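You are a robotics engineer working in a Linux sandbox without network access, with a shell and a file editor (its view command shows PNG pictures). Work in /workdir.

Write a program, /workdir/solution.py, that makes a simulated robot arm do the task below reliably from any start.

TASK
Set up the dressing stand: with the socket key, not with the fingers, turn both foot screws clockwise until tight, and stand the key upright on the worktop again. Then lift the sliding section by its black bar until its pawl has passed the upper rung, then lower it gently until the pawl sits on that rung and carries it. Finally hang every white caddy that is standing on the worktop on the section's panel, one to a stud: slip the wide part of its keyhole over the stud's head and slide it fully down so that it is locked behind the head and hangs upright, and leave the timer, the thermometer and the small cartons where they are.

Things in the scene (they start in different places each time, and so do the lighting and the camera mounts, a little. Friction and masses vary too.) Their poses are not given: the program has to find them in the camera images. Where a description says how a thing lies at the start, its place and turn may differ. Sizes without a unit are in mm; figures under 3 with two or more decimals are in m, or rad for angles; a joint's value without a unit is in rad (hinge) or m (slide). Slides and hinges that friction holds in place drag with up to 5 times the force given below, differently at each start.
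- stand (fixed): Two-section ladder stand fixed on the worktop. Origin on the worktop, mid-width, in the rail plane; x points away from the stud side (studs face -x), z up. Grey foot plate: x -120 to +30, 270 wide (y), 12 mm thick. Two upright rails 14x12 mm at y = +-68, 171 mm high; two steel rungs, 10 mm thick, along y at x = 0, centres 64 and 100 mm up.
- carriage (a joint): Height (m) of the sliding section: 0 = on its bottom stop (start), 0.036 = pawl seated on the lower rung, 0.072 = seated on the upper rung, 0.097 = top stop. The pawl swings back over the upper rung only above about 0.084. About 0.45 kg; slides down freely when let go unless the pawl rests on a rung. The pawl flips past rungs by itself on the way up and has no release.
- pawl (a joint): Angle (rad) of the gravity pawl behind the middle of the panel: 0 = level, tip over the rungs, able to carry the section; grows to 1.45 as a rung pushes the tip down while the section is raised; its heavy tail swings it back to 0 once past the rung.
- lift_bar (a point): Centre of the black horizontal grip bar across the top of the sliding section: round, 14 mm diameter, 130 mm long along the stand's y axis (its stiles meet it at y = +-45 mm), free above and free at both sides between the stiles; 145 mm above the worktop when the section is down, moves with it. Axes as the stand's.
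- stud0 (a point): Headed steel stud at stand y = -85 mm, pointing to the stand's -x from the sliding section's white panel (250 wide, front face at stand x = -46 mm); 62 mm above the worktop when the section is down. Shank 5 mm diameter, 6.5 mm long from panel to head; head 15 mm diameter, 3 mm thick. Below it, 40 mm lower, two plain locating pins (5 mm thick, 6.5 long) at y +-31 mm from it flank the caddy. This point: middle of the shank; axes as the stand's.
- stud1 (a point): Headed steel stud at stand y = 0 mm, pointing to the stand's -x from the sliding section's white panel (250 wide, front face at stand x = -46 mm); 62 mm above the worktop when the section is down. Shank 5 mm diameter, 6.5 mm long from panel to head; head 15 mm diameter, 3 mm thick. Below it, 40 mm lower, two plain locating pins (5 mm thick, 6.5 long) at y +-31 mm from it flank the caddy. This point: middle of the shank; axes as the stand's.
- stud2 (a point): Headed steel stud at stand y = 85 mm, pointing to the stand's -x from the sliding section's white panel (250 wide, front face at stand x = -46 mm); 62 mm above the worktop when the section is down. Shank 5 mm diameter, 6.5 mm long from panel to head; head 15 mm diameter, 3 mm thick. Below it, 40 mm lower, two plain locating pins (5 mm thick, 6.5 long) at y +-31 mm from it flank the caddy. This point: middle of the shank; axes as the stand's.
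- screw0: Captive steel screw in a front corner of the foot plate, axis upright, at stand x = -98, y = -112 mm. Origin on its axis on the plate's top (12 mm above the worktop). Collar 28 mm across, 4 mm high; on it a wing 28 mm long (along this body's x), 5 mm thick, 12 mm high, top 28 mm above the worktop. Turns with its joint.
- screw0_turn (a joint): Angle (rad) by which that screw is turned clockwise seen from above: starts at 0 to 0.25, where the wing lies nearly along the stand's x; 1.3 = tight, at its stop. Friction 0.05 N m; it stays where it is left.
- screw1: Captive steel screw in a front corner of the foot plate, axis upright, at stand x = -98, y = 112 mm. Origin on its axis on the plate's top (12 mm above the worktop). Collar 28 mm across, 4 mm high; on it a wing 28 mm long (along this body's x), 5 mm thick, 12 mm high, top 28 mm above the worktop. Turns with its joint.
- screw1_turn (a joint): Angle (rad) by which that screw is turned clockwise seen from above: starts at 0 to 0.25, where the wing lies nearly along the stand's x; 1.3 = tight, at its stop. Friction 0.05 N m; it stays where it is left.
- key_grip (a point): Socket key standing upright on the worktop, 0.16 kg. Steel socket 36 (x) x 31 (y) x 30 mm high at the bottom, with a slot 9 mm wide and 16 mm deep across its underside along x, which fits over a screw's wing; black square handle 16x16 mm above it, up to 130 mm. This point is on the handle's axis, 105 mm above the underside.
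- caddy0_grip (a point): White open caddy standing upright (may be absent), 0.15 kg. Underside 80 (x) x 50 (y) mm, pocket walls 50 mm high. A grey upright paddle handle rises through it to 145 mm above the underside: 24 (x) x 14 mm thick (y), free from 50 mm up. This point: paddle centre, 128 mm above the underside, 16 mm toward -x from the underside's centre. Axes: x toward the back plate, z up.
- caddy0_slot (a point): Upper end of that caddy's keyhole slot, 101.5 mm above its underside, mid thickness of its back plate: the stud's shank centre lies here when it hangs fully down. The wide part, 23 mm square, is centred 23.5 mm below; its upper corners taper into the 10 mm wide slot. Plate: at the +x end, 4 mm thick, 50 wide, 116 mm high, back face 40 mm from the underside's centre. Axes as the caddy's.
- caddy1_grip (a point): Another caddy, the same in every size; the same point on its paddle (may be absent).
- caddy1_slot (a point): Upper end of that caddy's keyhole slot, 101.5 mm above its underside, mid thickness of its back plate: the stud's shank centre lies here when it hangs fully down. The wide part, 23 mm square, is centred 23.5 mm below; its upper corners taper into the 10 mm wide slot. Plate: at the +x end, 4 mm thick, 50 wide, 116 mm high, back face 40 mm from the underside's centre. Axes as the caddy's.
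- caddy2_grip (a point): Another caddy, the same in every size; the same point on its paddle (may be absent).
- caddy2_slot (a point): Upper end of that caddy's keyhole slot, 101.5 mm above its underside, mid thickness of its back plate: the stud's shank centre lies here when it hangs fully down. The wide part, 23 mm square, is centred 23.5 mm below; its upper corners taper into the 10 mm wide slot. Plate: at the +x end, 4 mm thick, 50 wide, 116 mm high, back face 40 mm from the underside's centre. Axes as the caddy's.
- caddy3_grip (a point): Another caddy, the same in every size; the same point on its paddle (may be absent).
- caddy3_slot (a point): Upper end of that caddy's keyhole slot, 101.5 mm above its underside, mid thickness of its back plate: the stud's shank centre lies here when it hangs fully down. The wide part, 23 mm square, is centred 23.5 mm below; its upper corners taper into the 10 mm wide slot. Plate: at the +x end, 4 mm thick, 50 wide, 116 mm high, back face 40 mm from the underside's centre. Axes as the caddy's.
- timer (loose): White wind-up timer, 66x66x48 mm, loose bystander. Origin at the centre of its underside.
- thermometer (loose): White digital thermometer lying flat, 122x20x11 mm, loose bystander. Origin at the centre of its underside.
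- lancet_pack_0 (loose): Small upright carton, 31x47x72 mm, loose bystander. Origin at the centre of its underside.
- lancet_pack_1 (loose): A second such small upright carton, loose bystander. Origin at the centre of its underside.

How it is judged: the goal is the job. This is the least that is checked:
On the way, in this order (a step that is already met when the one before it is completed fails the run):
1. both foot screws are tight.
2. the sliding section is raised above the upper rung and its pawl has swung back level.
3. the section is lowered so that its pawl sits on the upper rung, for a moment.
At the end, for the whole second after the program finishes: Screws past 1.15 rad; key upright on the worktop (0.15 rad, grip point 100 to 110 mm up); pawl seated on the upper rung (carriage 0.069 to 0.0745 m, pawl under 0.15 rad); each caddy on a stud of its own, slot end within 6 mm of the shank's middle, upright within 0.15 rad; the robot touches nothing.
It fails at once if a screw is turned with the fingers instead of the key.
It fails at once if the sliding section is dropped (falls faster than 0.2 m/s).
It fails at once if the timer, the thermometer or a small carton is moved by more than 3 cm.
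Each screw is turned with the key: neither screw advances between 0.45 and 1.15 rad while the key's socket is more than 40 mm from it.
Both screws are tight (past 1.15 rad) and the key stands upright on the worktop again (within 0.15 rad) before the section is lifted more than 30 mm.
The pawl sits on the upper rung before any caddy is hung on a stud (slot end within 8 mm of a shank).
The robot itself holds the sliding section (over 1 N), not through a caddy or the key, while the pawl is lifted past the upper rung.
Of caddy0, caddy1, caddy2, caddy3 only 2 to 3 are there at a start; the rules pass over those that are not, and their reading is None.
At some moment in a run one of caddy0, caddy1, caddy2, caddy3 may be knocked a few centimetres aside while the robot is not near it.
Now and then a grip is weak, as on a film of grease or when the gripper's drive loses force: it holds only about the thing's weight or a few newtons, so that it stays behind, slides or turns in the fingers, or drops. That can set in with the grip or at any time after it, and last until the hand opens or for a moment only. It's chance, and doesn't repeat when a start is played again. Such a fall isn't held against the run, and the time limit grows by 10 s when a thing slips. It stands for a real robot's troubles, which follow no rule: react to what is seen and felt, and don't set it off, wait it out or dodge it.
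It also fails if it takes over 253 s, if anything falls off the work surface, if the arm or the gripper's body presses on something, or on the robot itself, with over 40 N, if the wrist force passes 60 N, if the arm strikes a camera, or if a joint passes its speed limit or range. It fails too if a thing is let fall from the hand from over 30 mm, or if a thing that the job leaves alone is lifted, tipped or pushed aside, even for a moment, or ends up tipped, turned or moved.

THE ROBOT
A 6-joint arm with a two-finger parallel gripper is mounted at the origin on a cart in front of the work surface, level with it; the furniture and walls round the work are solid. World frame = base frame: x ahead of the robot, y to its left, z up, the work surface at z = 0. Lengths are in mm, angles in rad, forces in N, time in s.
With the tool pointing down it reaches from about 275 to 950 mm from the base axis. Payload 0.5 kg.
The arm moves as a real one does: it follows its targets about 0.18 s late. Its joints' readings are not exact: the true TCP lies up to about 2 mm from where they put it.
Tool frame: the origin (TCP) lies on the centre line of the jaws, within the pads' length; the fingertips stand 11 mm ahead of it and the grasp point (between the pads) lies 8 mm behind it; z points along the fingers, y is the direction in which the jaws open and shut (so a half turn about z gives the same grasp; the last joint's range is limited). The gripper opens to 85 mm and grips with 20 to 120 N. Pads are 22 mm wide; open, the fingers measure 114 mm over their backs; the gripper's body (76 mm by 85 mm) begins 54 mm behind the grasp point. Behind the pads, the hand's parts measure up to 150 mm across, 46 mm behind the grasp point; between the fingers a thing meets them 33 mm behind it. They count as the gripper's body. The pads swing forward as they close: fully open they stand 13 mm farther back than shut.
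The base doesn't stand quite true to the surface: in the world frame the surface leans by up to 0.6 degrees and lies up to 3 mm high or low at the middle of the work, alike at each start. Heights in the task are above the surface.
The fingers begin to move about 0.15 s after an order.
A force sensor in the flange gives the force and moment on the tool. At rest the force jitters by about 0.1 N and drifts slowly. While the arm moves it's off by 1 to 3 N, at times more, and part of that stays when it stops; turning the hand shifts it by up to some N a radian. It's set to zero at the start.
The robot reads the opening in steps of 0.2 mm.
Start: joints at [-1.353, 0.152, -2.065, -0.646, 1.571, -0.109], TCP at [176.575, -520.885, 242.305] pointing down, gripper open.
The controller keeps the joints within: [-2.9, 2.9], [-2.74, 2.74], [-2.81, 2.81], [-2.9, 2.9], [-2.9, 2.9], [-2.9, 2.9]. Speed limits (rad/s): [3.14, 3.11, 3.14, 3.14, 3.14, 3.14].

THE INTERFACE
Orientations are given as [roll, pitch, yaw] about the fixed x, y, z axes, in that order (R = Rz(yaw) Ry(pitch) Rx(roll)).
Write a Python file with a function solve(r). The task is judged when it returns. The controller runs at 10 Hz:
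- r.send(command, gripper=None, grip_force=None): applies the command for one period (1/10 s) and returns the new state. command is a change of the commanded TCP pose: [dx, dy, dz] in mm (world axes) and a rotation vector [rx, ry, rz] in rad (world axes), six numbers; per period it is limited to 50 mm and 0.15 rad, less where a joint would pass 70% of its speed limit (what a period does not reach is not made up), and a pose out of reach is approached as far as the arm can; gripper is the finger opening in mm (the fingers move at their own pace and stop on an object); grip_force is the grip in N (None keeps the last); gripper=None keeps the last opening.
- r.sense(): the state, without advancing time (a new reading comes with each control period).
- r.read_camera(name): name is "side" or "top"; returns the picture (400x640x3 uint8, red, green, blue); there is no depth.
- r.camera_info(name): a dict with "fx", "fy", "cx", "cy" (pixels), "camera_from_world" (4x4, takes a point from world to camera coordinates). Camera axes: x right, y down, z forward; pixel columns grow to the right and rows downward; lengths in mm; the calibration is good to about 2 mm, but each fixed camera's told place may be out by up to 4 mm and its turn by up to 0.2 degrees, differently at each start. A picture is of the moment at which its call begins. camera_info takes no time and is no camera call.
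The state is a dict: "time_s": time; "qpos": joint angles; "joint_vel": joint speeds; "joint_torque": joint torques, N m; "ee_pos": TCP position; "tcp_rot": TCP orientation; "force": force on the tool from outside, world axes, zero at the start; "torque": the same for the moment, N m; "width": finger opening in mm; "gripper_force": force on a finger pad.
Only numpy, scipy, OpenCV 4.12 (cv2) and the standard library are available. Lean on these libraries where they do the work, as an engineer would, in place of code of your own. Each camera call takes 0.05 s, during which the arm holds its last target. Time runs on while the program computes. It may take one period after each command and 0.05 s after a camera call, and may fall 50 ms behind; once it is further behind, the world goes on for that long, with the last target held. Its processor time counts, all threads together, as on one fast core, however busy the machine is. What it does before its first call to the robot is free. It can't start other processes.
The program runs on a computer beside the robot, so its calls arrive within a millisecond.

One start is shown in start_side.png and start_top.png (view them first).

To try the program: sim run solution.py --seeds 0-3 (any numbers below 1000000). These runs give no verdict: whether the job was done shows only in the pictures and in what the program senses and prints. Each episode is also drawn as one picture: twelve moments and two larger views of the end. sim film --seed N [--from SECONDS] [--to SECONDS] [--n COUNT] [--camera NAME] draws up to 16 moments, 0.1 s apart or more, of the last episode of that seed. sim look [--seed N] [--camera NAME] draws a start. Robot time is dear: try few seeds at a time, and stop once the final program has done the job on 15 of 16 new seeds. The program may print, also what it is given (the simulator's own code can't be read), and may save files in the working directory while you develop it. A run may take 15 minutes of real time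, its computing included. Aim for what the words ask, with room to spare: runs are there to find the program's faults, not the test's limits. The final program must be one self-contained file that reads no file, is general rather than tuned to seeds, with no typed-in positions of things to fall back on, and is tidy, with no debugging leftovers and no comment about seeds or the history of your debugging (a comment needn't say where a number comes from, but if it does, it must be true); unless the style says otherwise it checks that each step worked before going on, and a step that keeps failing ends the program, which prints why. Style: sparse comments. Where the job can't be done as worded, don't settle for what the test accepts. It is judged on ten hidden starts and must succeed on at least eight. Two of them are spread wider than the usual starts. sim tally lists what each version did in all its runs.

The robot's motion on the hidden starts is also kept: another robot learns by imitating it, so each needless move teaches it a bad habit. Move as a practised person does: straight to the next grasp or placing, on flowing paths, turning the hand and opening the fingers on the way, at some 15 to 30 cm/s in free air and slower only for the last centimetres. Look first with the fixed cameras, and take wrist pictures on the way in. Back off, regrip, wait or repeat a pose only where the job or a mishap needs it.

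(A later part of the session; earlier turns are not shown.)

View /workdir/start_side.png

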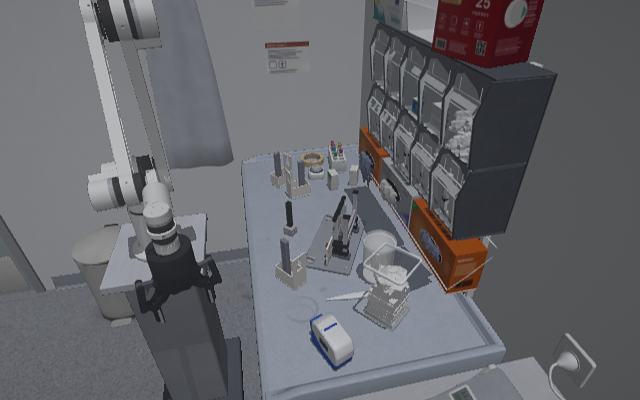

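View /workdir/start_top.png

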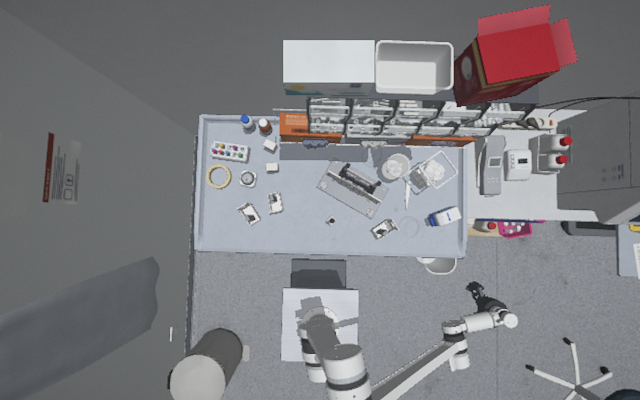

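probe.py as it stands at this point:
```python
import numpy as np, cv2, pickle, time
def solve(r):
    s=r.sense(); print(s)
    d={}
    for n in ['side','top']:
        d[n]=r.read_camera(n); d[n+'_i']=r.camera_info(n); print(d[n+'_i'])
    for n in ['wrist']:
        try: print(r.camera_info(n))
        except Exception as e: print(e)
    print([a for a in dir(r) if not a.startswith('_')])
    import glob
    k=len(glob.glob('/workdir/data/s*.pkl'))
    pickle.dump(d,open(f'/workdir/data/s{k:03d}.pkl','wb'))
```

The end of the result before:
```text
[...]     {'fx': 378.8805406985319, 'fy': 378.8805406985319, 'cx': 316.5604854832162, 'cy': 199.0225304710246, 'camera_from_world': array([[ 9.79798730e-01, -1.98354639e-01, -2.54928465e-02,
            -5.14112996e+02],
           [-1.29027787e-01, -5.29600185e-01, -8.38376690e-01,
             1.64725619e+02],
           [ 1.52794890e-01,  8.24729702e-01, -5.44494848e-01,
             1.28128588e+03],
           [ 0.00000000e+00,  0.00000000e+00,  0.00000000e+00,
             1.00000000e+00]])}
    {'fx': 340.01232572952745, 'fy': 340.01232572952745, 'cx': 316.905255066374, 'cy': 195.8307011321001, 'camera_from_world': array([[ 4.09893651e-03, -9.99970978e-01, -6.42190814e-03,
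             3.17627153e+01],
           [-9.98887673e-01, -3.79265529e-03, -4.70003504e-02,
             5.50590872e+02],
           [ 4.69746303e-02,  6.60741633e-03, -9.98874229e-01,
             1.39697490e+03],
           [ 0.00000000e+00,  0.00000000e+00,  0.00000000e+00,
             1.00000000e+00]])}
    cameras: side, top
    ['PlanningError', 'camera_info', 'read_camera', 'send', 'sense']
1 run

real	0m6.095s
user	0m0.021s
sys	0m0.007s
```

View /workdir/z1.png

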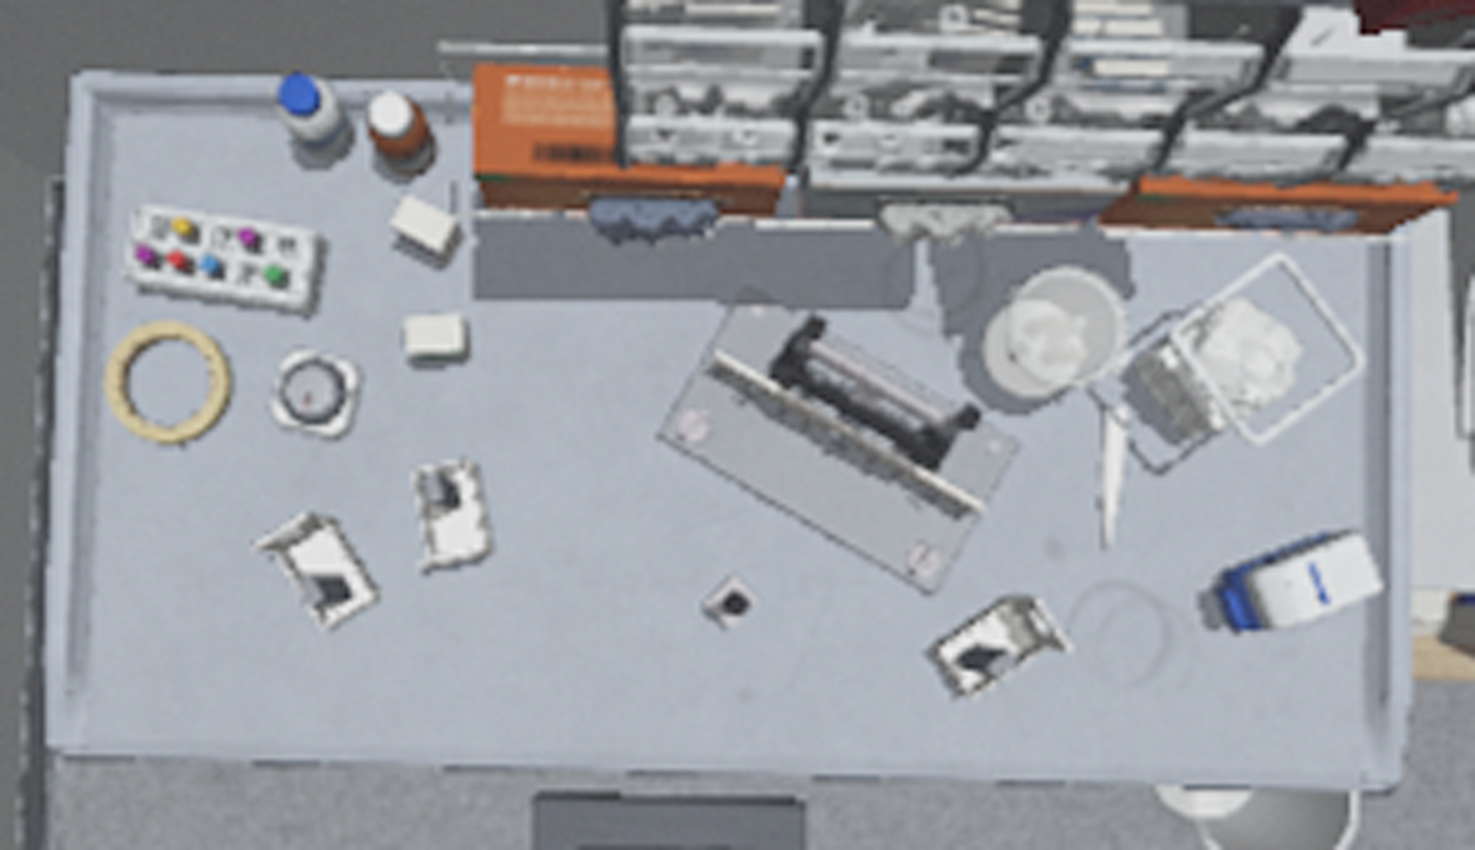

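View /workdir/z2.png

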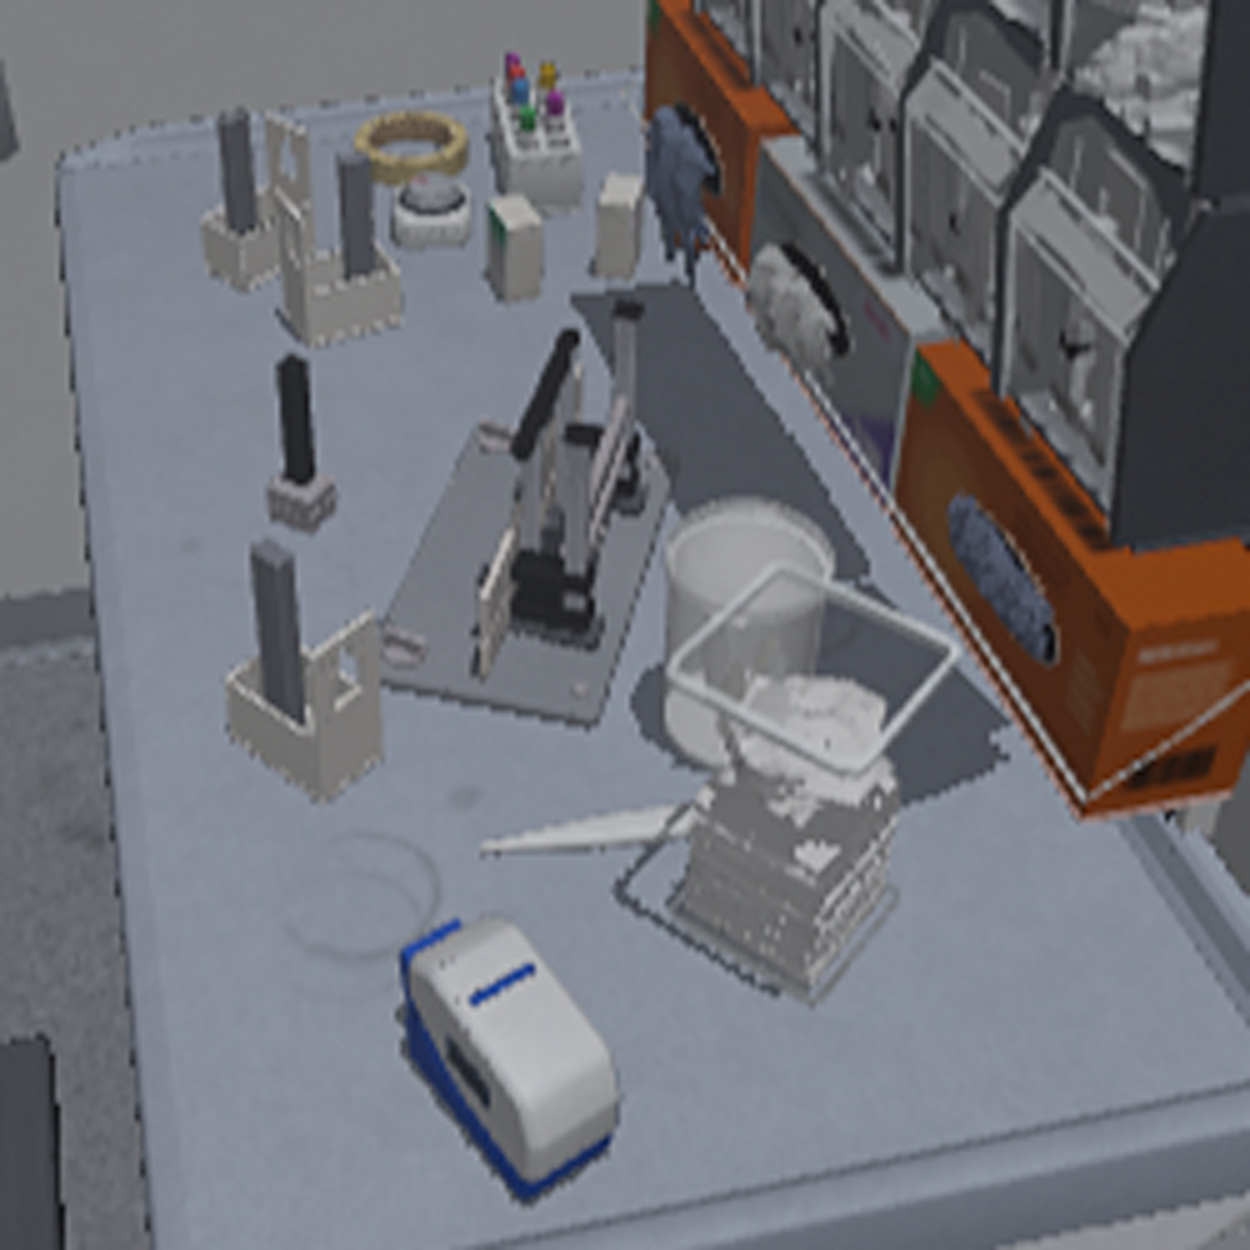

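```bash
cd /workdir; cat > probe.py <<'E'
import numpy as np, cv2, pickle, time, glob
def solve(r):
    d={}
    for n in ['side','top']:
        d[n]=r.read_camera(n); d[n+'_i']=r.camera_info(n)
    d['side2']=r.read_camera('side'); d['top2']=r.read_camera('top')
    d['s']=r.sense()
    tag='%.2f'%abs(d['top_i']['camera_from_world'][2,3])
    print(tag)
    pickle.dump(d,open(f'/workdir/data/t{tag}.pkl','wb'))
E
ls data; sim look --seed 1; ls pics; time sim run probe.py --seeds 0-23 > probe.log; cat probe.log | head -20; ls data pics; sim tally
```

```text
s000.pkl
picture: /workdir/pics/look_1.png
look_1.png
seed 0: ran (1.5 s)
  peaks (forces smoothed over 0.04 s; joint_speed as a share of its limit): {'wrist_N': 0.02, 'joint_speed': 0.0}
  printed:
    1396.97
seed 1: ran (1.5 s)
  peaks (forces smoothed over 0.04 s; joint_speed as a share of its limit): {'wrist_N': 0.02, 'joint_speed': 0.0}
  printed:
    1407.32
seed 2: ran (1.5 s)
  peaks (forces smoothed over 0.04 s; joint_speed as a share of its limit): {'wrist_N': 0.02, 'joint_speed': 0.0}
  printed:
    1423.03
seed 3: ran (1.5 s)
  peaks (forces smoothed over 0.04 s; joint_speed as a share of its limit): {'wrist_N': 0.02, 'joint_speed': 0.0}
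  printed:
    1424.89
seed 4: ran (1.5 s)
  peaks (forces smoothed over 0.04 s; joint_speed as a share of its limit): {'wrist_N': 0.02, 'joint_speed': 0.0}
  printed:
    1390.27
data:
s000.pkl
t1382.08.pkl
t1382.15.pkl
t1388.29.pkl
t1390.27.pkl
t1396.97.pkl
t1400.19.pkl
t1401.46.pkl
t1406.09.pkl
t1407.32.pkl
t1409.47.pkl
t1411.99.pkl
t1412.13.pkl
t1417.59.pkl
t1417.94.pkl
t1422.19.pkl
t1422.24.pkl
t1422.64.pkl
t1423.03.pkl
t1423.14.pkl
t1423.98.pkl
t1424.89.pkl
t1425.14.pkl
t1426.05.pkl
t1428.22.pkl

pics:
look_1.png
version 1, probe.py: 1 runs, on seeds 0; peak wrist force 0 N, highest fall 0 mm, largest shift of a thing to be left alone 0 mm
version 2, probe.py: 24 runs, on seeds 0-23; peak wrist force 0 N, highest fall 0 mm, largest shift of a thing to be left alone 0 mm
The program as it stands hasn't run.

real	0m53.819s
user	0m0.023s
sys	0m0.004s
```

```bash
cd /workdir; python3 - <<'E'
import re,os,pickle,cv2,numpy as np
L=open('probe.log').read()
for s,t in re.findall(r'seed (\d+):.*?printed:\s+([\d.]+)',L,re.S):
    os.rename(f'data/t{t}.pkl',f'data/d{int(s)}.pkl')
T=[];S=[]
for s in range(24):
    d=pickle.load(open(f'data/d{s}.pkl','rb'))
    for n in ['top','side']:
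        M=d[n+'_i']['camera_from_world']; C=-M[:3,:3].T@M[:3,3]
        print(s,n,C.round(0),round(d[n+'_i']['fx']),np.std(d[n].astype(float)-d[n+'2']).round(2),end=' | ')
    print(d['s']['ee_pos'].round())
    T.append(cv2.resize(d['top'][95:275,175:495,::-1],None,fx=2,fy=2,interpolation=cv2.INTER_CUBIC))
    S.append(cv2.resize(d['side'][120:360,220:460,::-1],None,fx=2,fy=2,interpolation=cv2.INTER_CUBIC))
for k in range(2):
    cv2.imwrite(f'mt{k}.png',np.vstack([np.hstack(T[k*12+i*3:k*12+i*3+3]) for i in range(4)]))
    cv2.imwrite(f'ms{k}.png',np.vstack([np.hstack(S[k*12+i*4:k*12+i*4+4]) for i in range(3)]))
E
```

View /workdir/mt0.png

View /workdir/mt1.png

View /workdir/ms0.png

View /workdir/pics/look_1.png

```text
0 top [ 484.   25. 1421.] 340 1.49 | 0 side [  329. -1071.   823.] 379 0.7 | [ 176. -520.  242.]
1 top [ 486.   13. 1418.] 340 1.55 | 1 side [  347. -1066.   846.] 379 0.7 | [ 176. -520.  242.]
2 top [ 471.    6. 1445.] 340 1.55 | 2 side [  351. -1073.   840.] 379 0.68 | [ 176. -520.  242.]
3 top [ 487.    6. 1440.] 340 1.52 | 3 side [  329. -1076.   837.] 379 0.73 | [ 176. -520.  242.]
4 top [ 488.   12. 1416.] 340 1.56 | 4 side [  336. -1064.   846.] 379 0.71 | [ 176. -520.  242.]
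5 top [ 462.   12. 1446.] 340 1.61 | 5 side [  359. -1076.   830.] 379 0.73 | [ 176. -520.  242.]
6 top [ 471.   -7. 1445.] 340 1.63 | 6 side [  333. -1079.   845.] 379 0.73 | [ 176. -520.  242.]
7 top [ 488.   23. 1415.] 340 1.73 | 7 side [  331. -1092.   816.] 379 0.67 | [ 176. -520.  242.]
8 top [ 461.   20. 1435.] 340 1.55 | 8 side [  358. -1062.   838.] 379 0.67 | [ 176. -520.  242.]
9 top [ 458.    6. 1441.] 340 1.56 | 9 side [  348. -1092.   830.] 379 0.65 | [ 176. -520.  242.]
10 top [ 475.    9. 1448.] 340 1.44 | 10 side [  344. -1053.   821.] 379 0.66 | [ 176. -520.  242.]
11 top [ 464.   11. 1416.] 340 1.57 | 11 side [  334. -1074.   825.] 379 0.68 | [ 176. -520.  242.]
12 top [ 468.    4. 1448.] 340 1.56 | 12 side [  353. -1084.   841.] 379 0.7 | [ 176. -520.  242.]
13 top [ 486.   -3. 1423.] 340 1.46 | 13 side [  356. -1089.   825.] 379 0.68 | [ 176. -520.  242.]
14 top [ 462.    6. 1416.] 340 1.48 | 14 side [  362. -1057.   827.] 379 0.73 | [ 176. -520.  242.]
15 top [ 464.   -3. 1414.] 340 1.5 | 15 side [  362. -1090.   840.] 379 0.75 | [ 176. -520.  242.]
16 top [ 461.    7. 1446.] 340 1.55 | 16 side [  363. -1080.   839.] 379 0.75 | [ 176. -520.  242.]
17 top [ 484.   20. 1414.] 340 1.63 | 17 side [  341. -1092.   840.] 379 0.73 | [ 176. -520.  242.]
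18 top [ 456.    0. 1442.] 340 1.56 | 18 side [  335. -1075.   855.] 379 0.71 | [ 176. -520.  242.]
19 top [ 466.    2. 1445.] 340 1.59 | 19 side [  336. -1058.   826.] 379 0.76 | [ 176. -520.  242.]
20 top [ 492.   19. 1440.] 340 1.53 | 20 side [  348. -1086.   854.] 379 0.68 | [ 176. -520.  242.]
21 top [4.85e+02 1.00e+00 1.45e+03] 340 1.57 | 21 side [  349. -1059.   814.] 379 0.71 | [ 176. -520.  242.]
22 top [ 490.    5. 1451.] 340 1.53 | 22 side [  336. -1090.   829.] 379 0.7 | [ 176. -520.  242.]
23 top [ 469.   14. 1445.] 340 1.65 | 23 side [  343. -1073.   832.] 379 0.72 | [ 176. -520.  242.]
```

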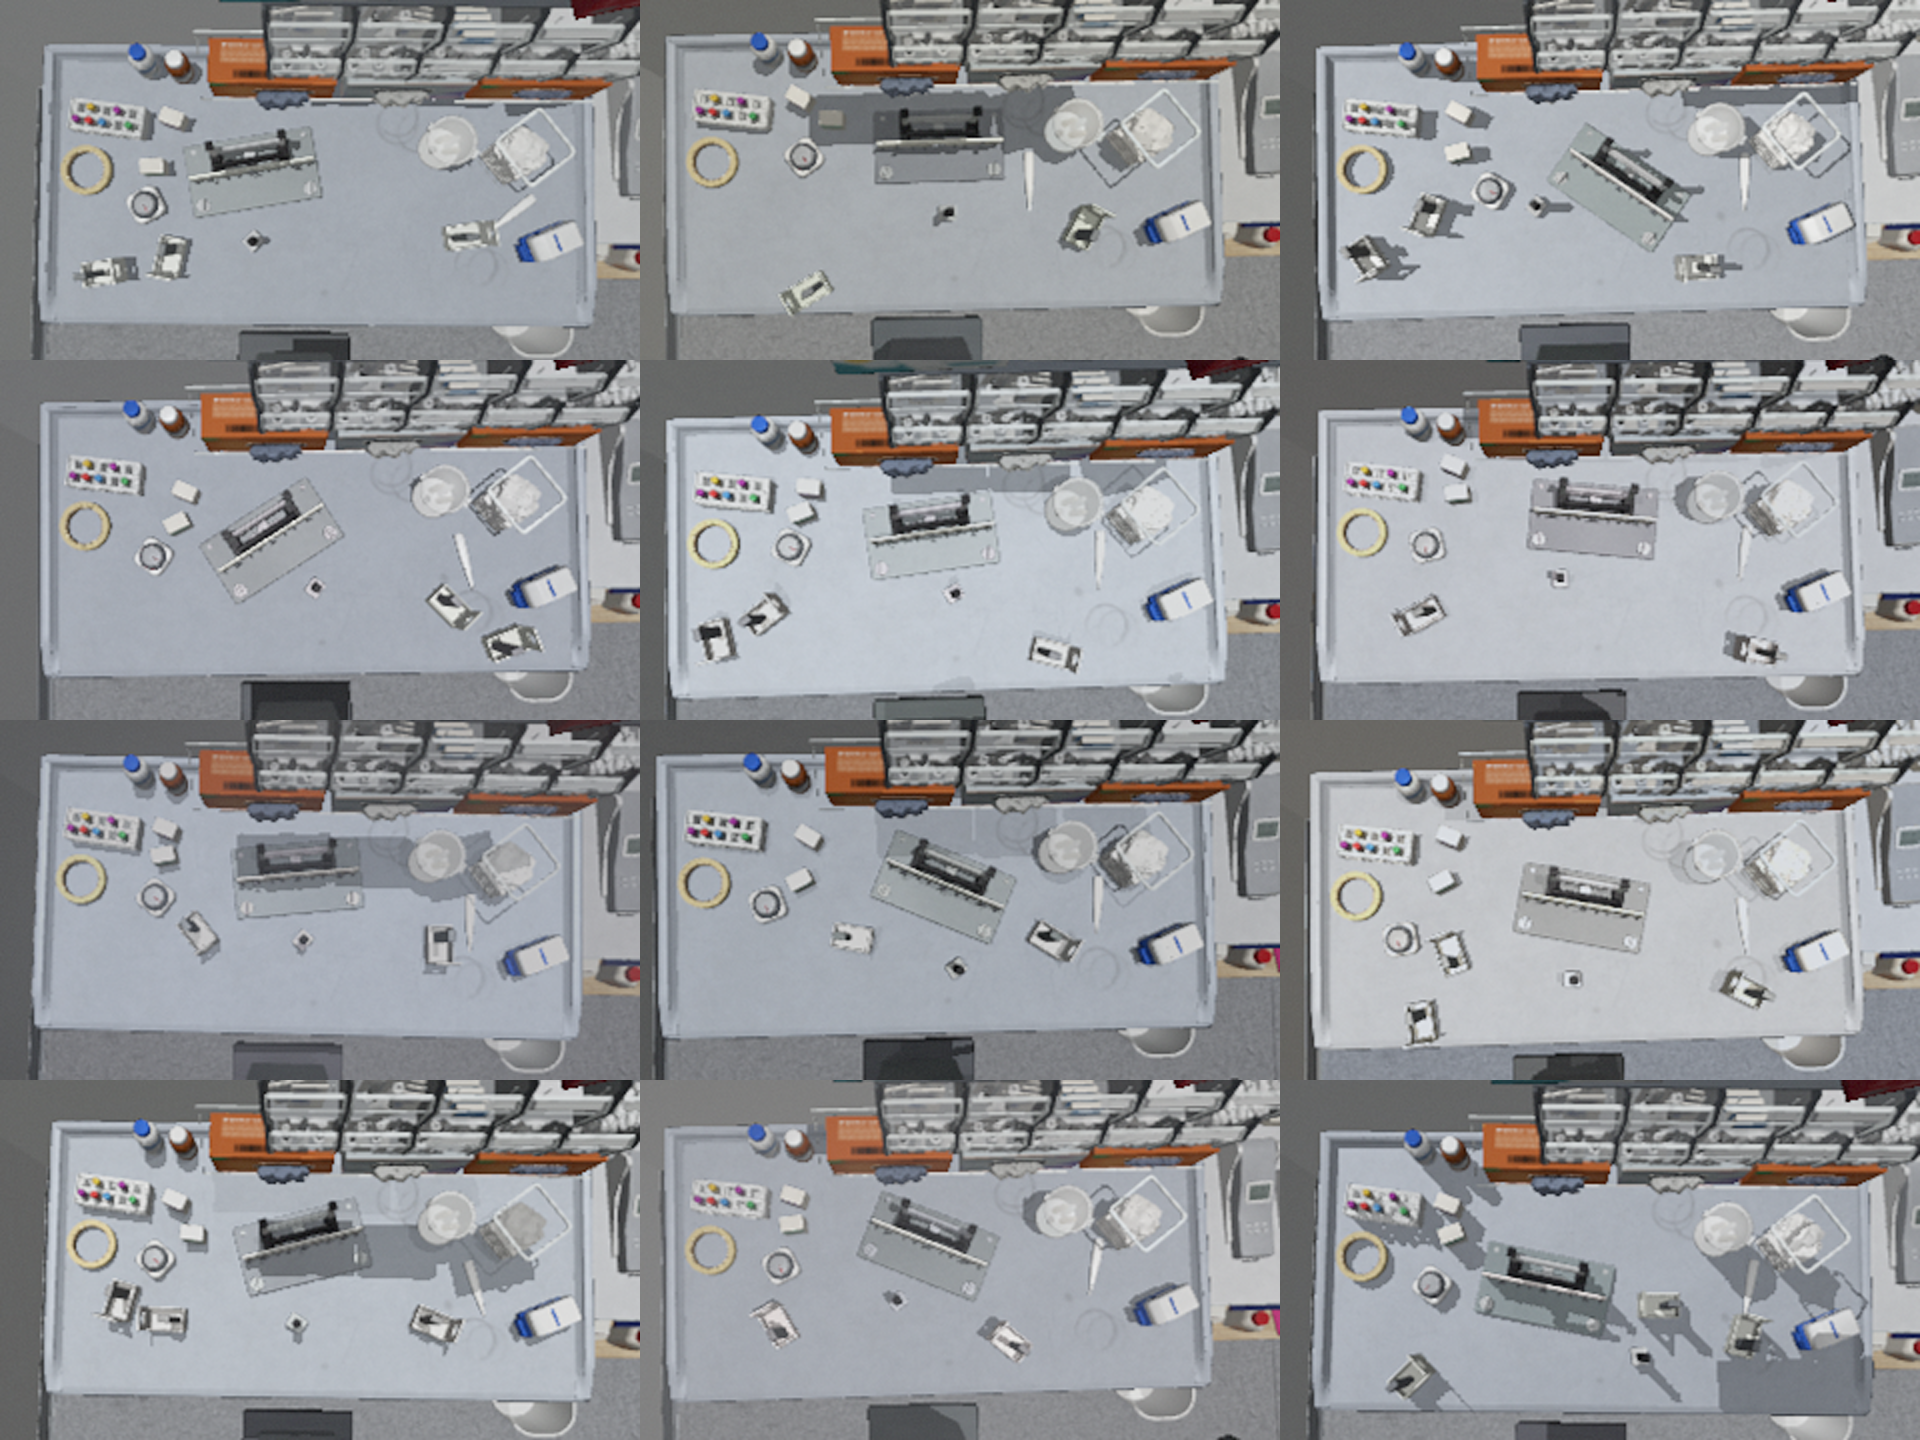

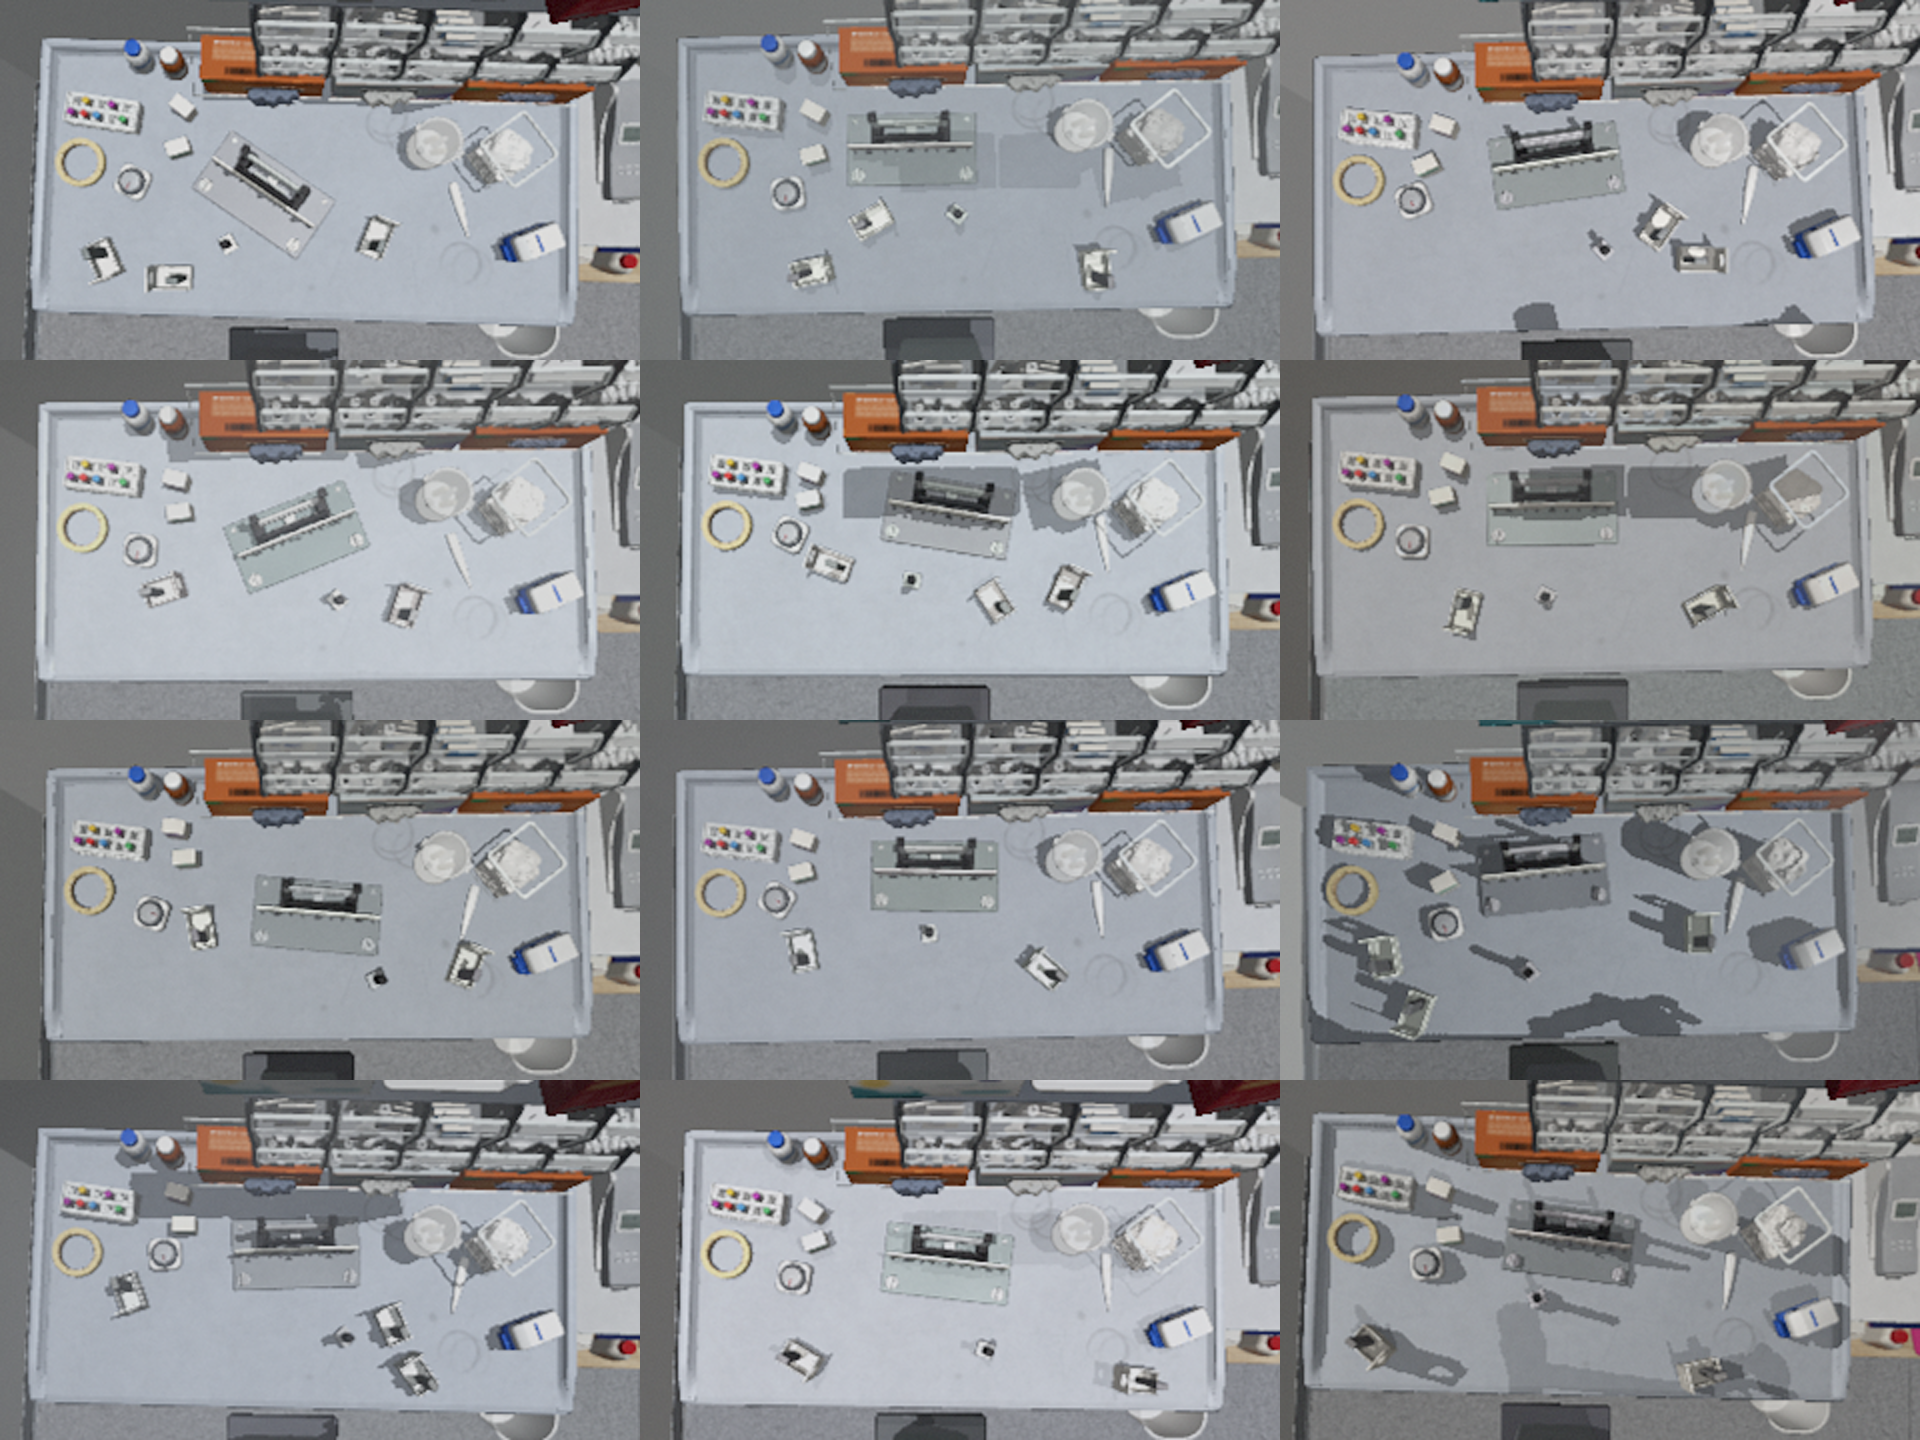

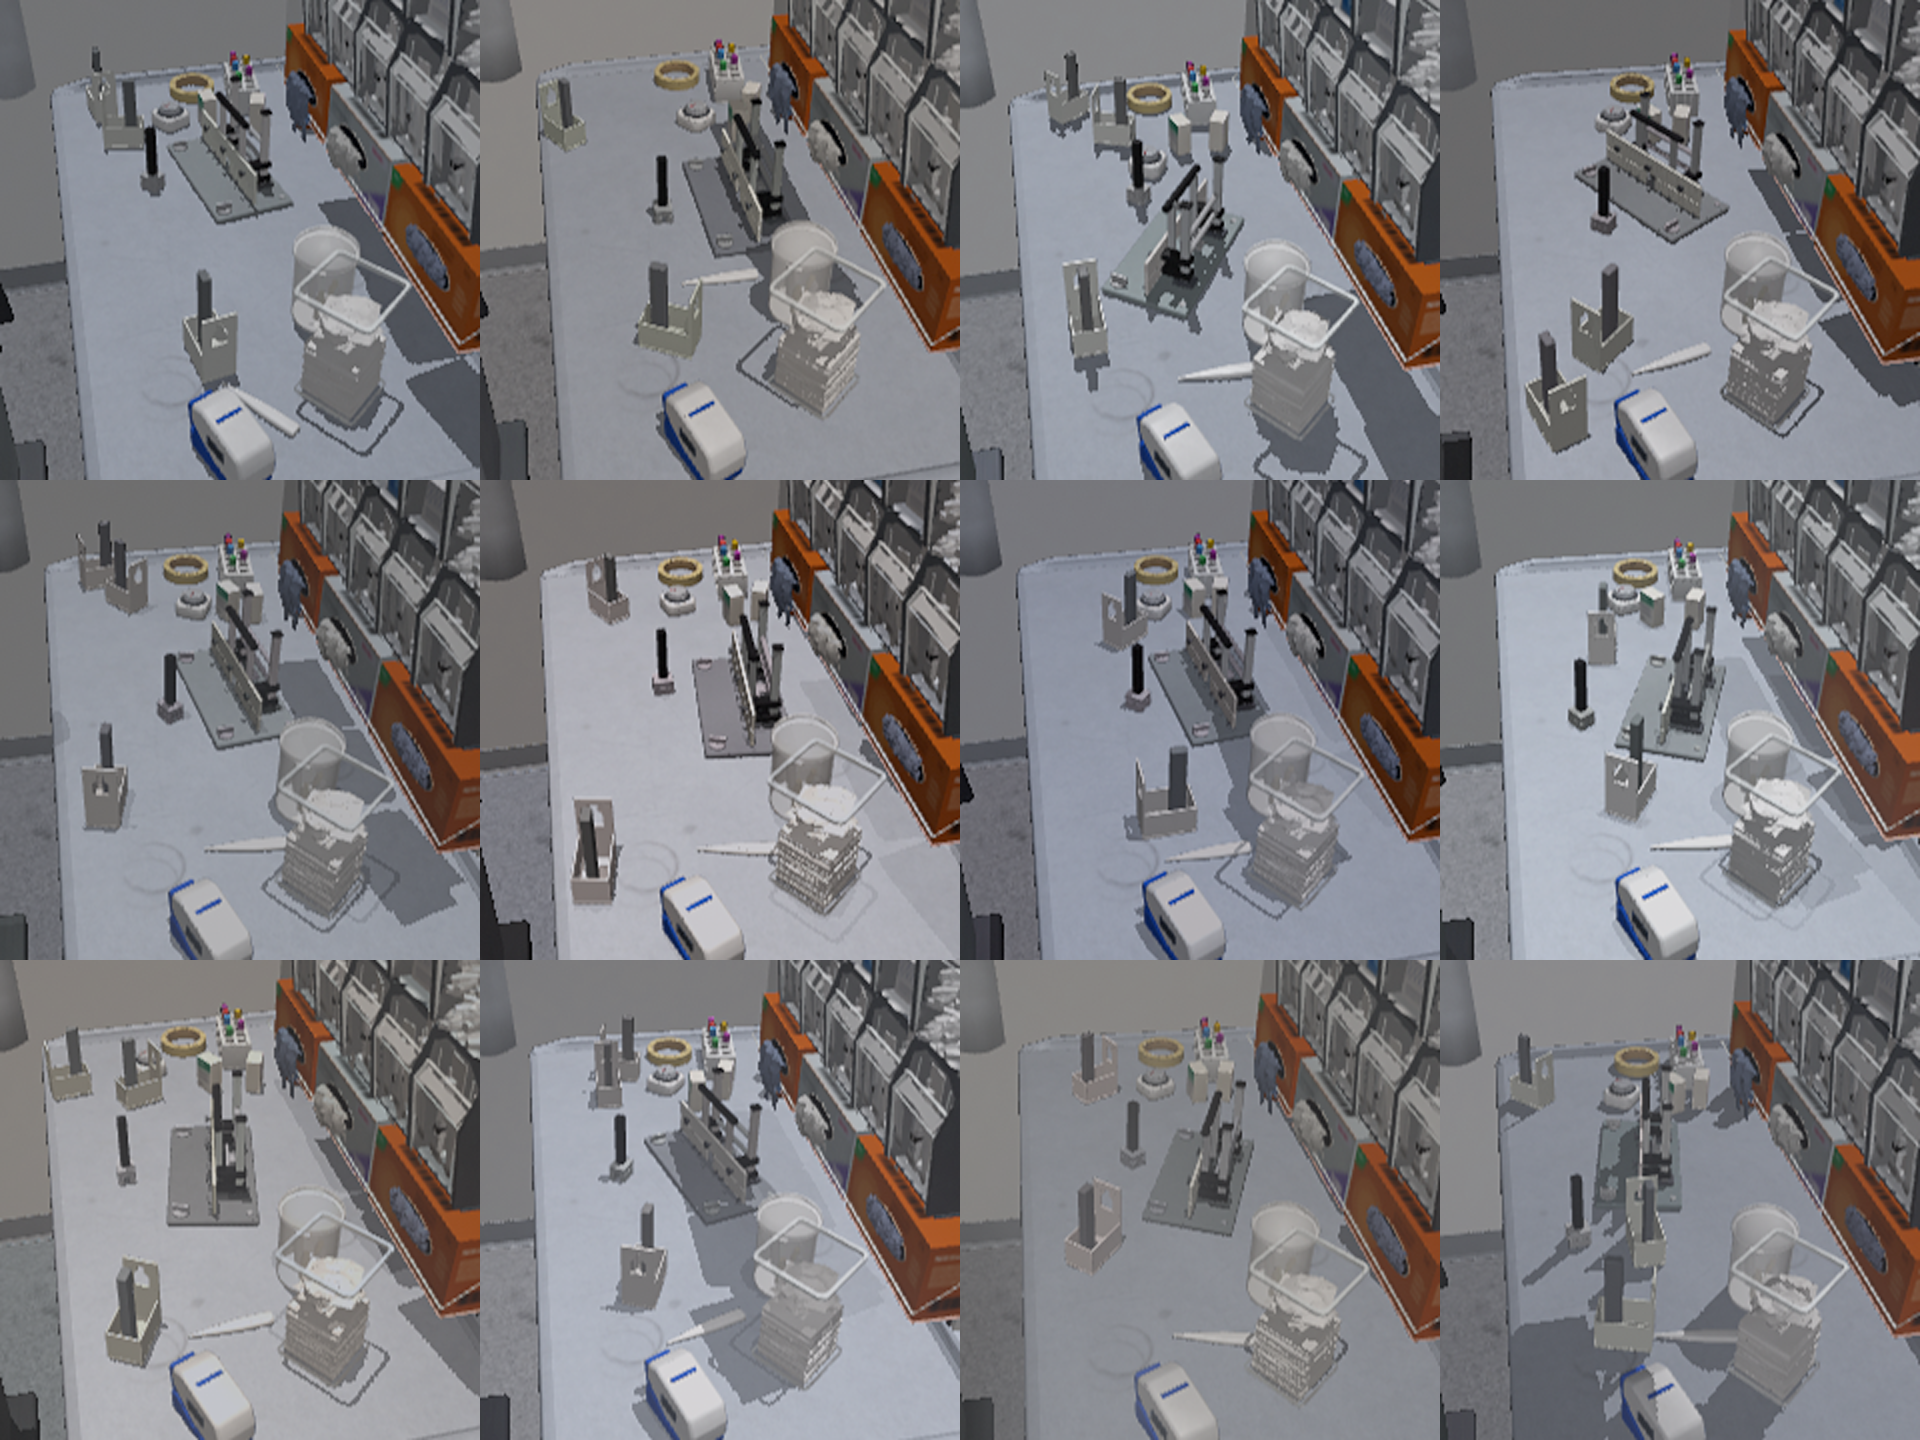

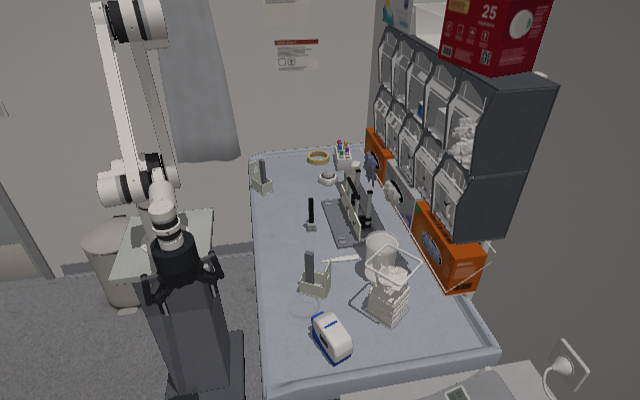

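```bash
cd /workdir; cat > util.py <<'E'
import pickle,cv2,numpy as np
def load(s): return pickle.load(open(f'/workdir/data/d{s}.pkl','rb'))
def proj(i,P):
    M=i['camera_from_world']; Q=np.asarray(P,float)@M[:3,:3].T+M[:3,3]
    return np.stack([i['fx']*Q[...,0]/Q[...,2]+i['cx'],i['fy']*Q[...,1]/Q[...,2]+i['cy']],-1)
def crop(im,c,w,h,k,gain=1.0,interp=cv2.INTER_NEAREST):
    u,v=int(c[0]-w/2),int(c[1]-h/2)
    a=np.clip(im[v:v+h,u:u+w,::-1]*gain,0,255).astype(np.uint8)
    return cv2.resize(a,None,fx=k,fy=k,interpolation=interp)
E
python3 - <<'E'
from util import *
R=[]
for s,c in [(3,(590,60,50)),(12,(590,60,50)),(5,(590,0,50))]:
    d=load(s)
    R.append(np.hstack([crop(d['top'],proj(d['top_i'],c),90,80,8,1.1),crop(d['side'],proj(d['side_i'],np.array(c)-[30,0,0]),110,80,8,1.5)]))
cv2.imwrite('z1.png',np.vstack(R))
E
```

View /workdir/z1.png

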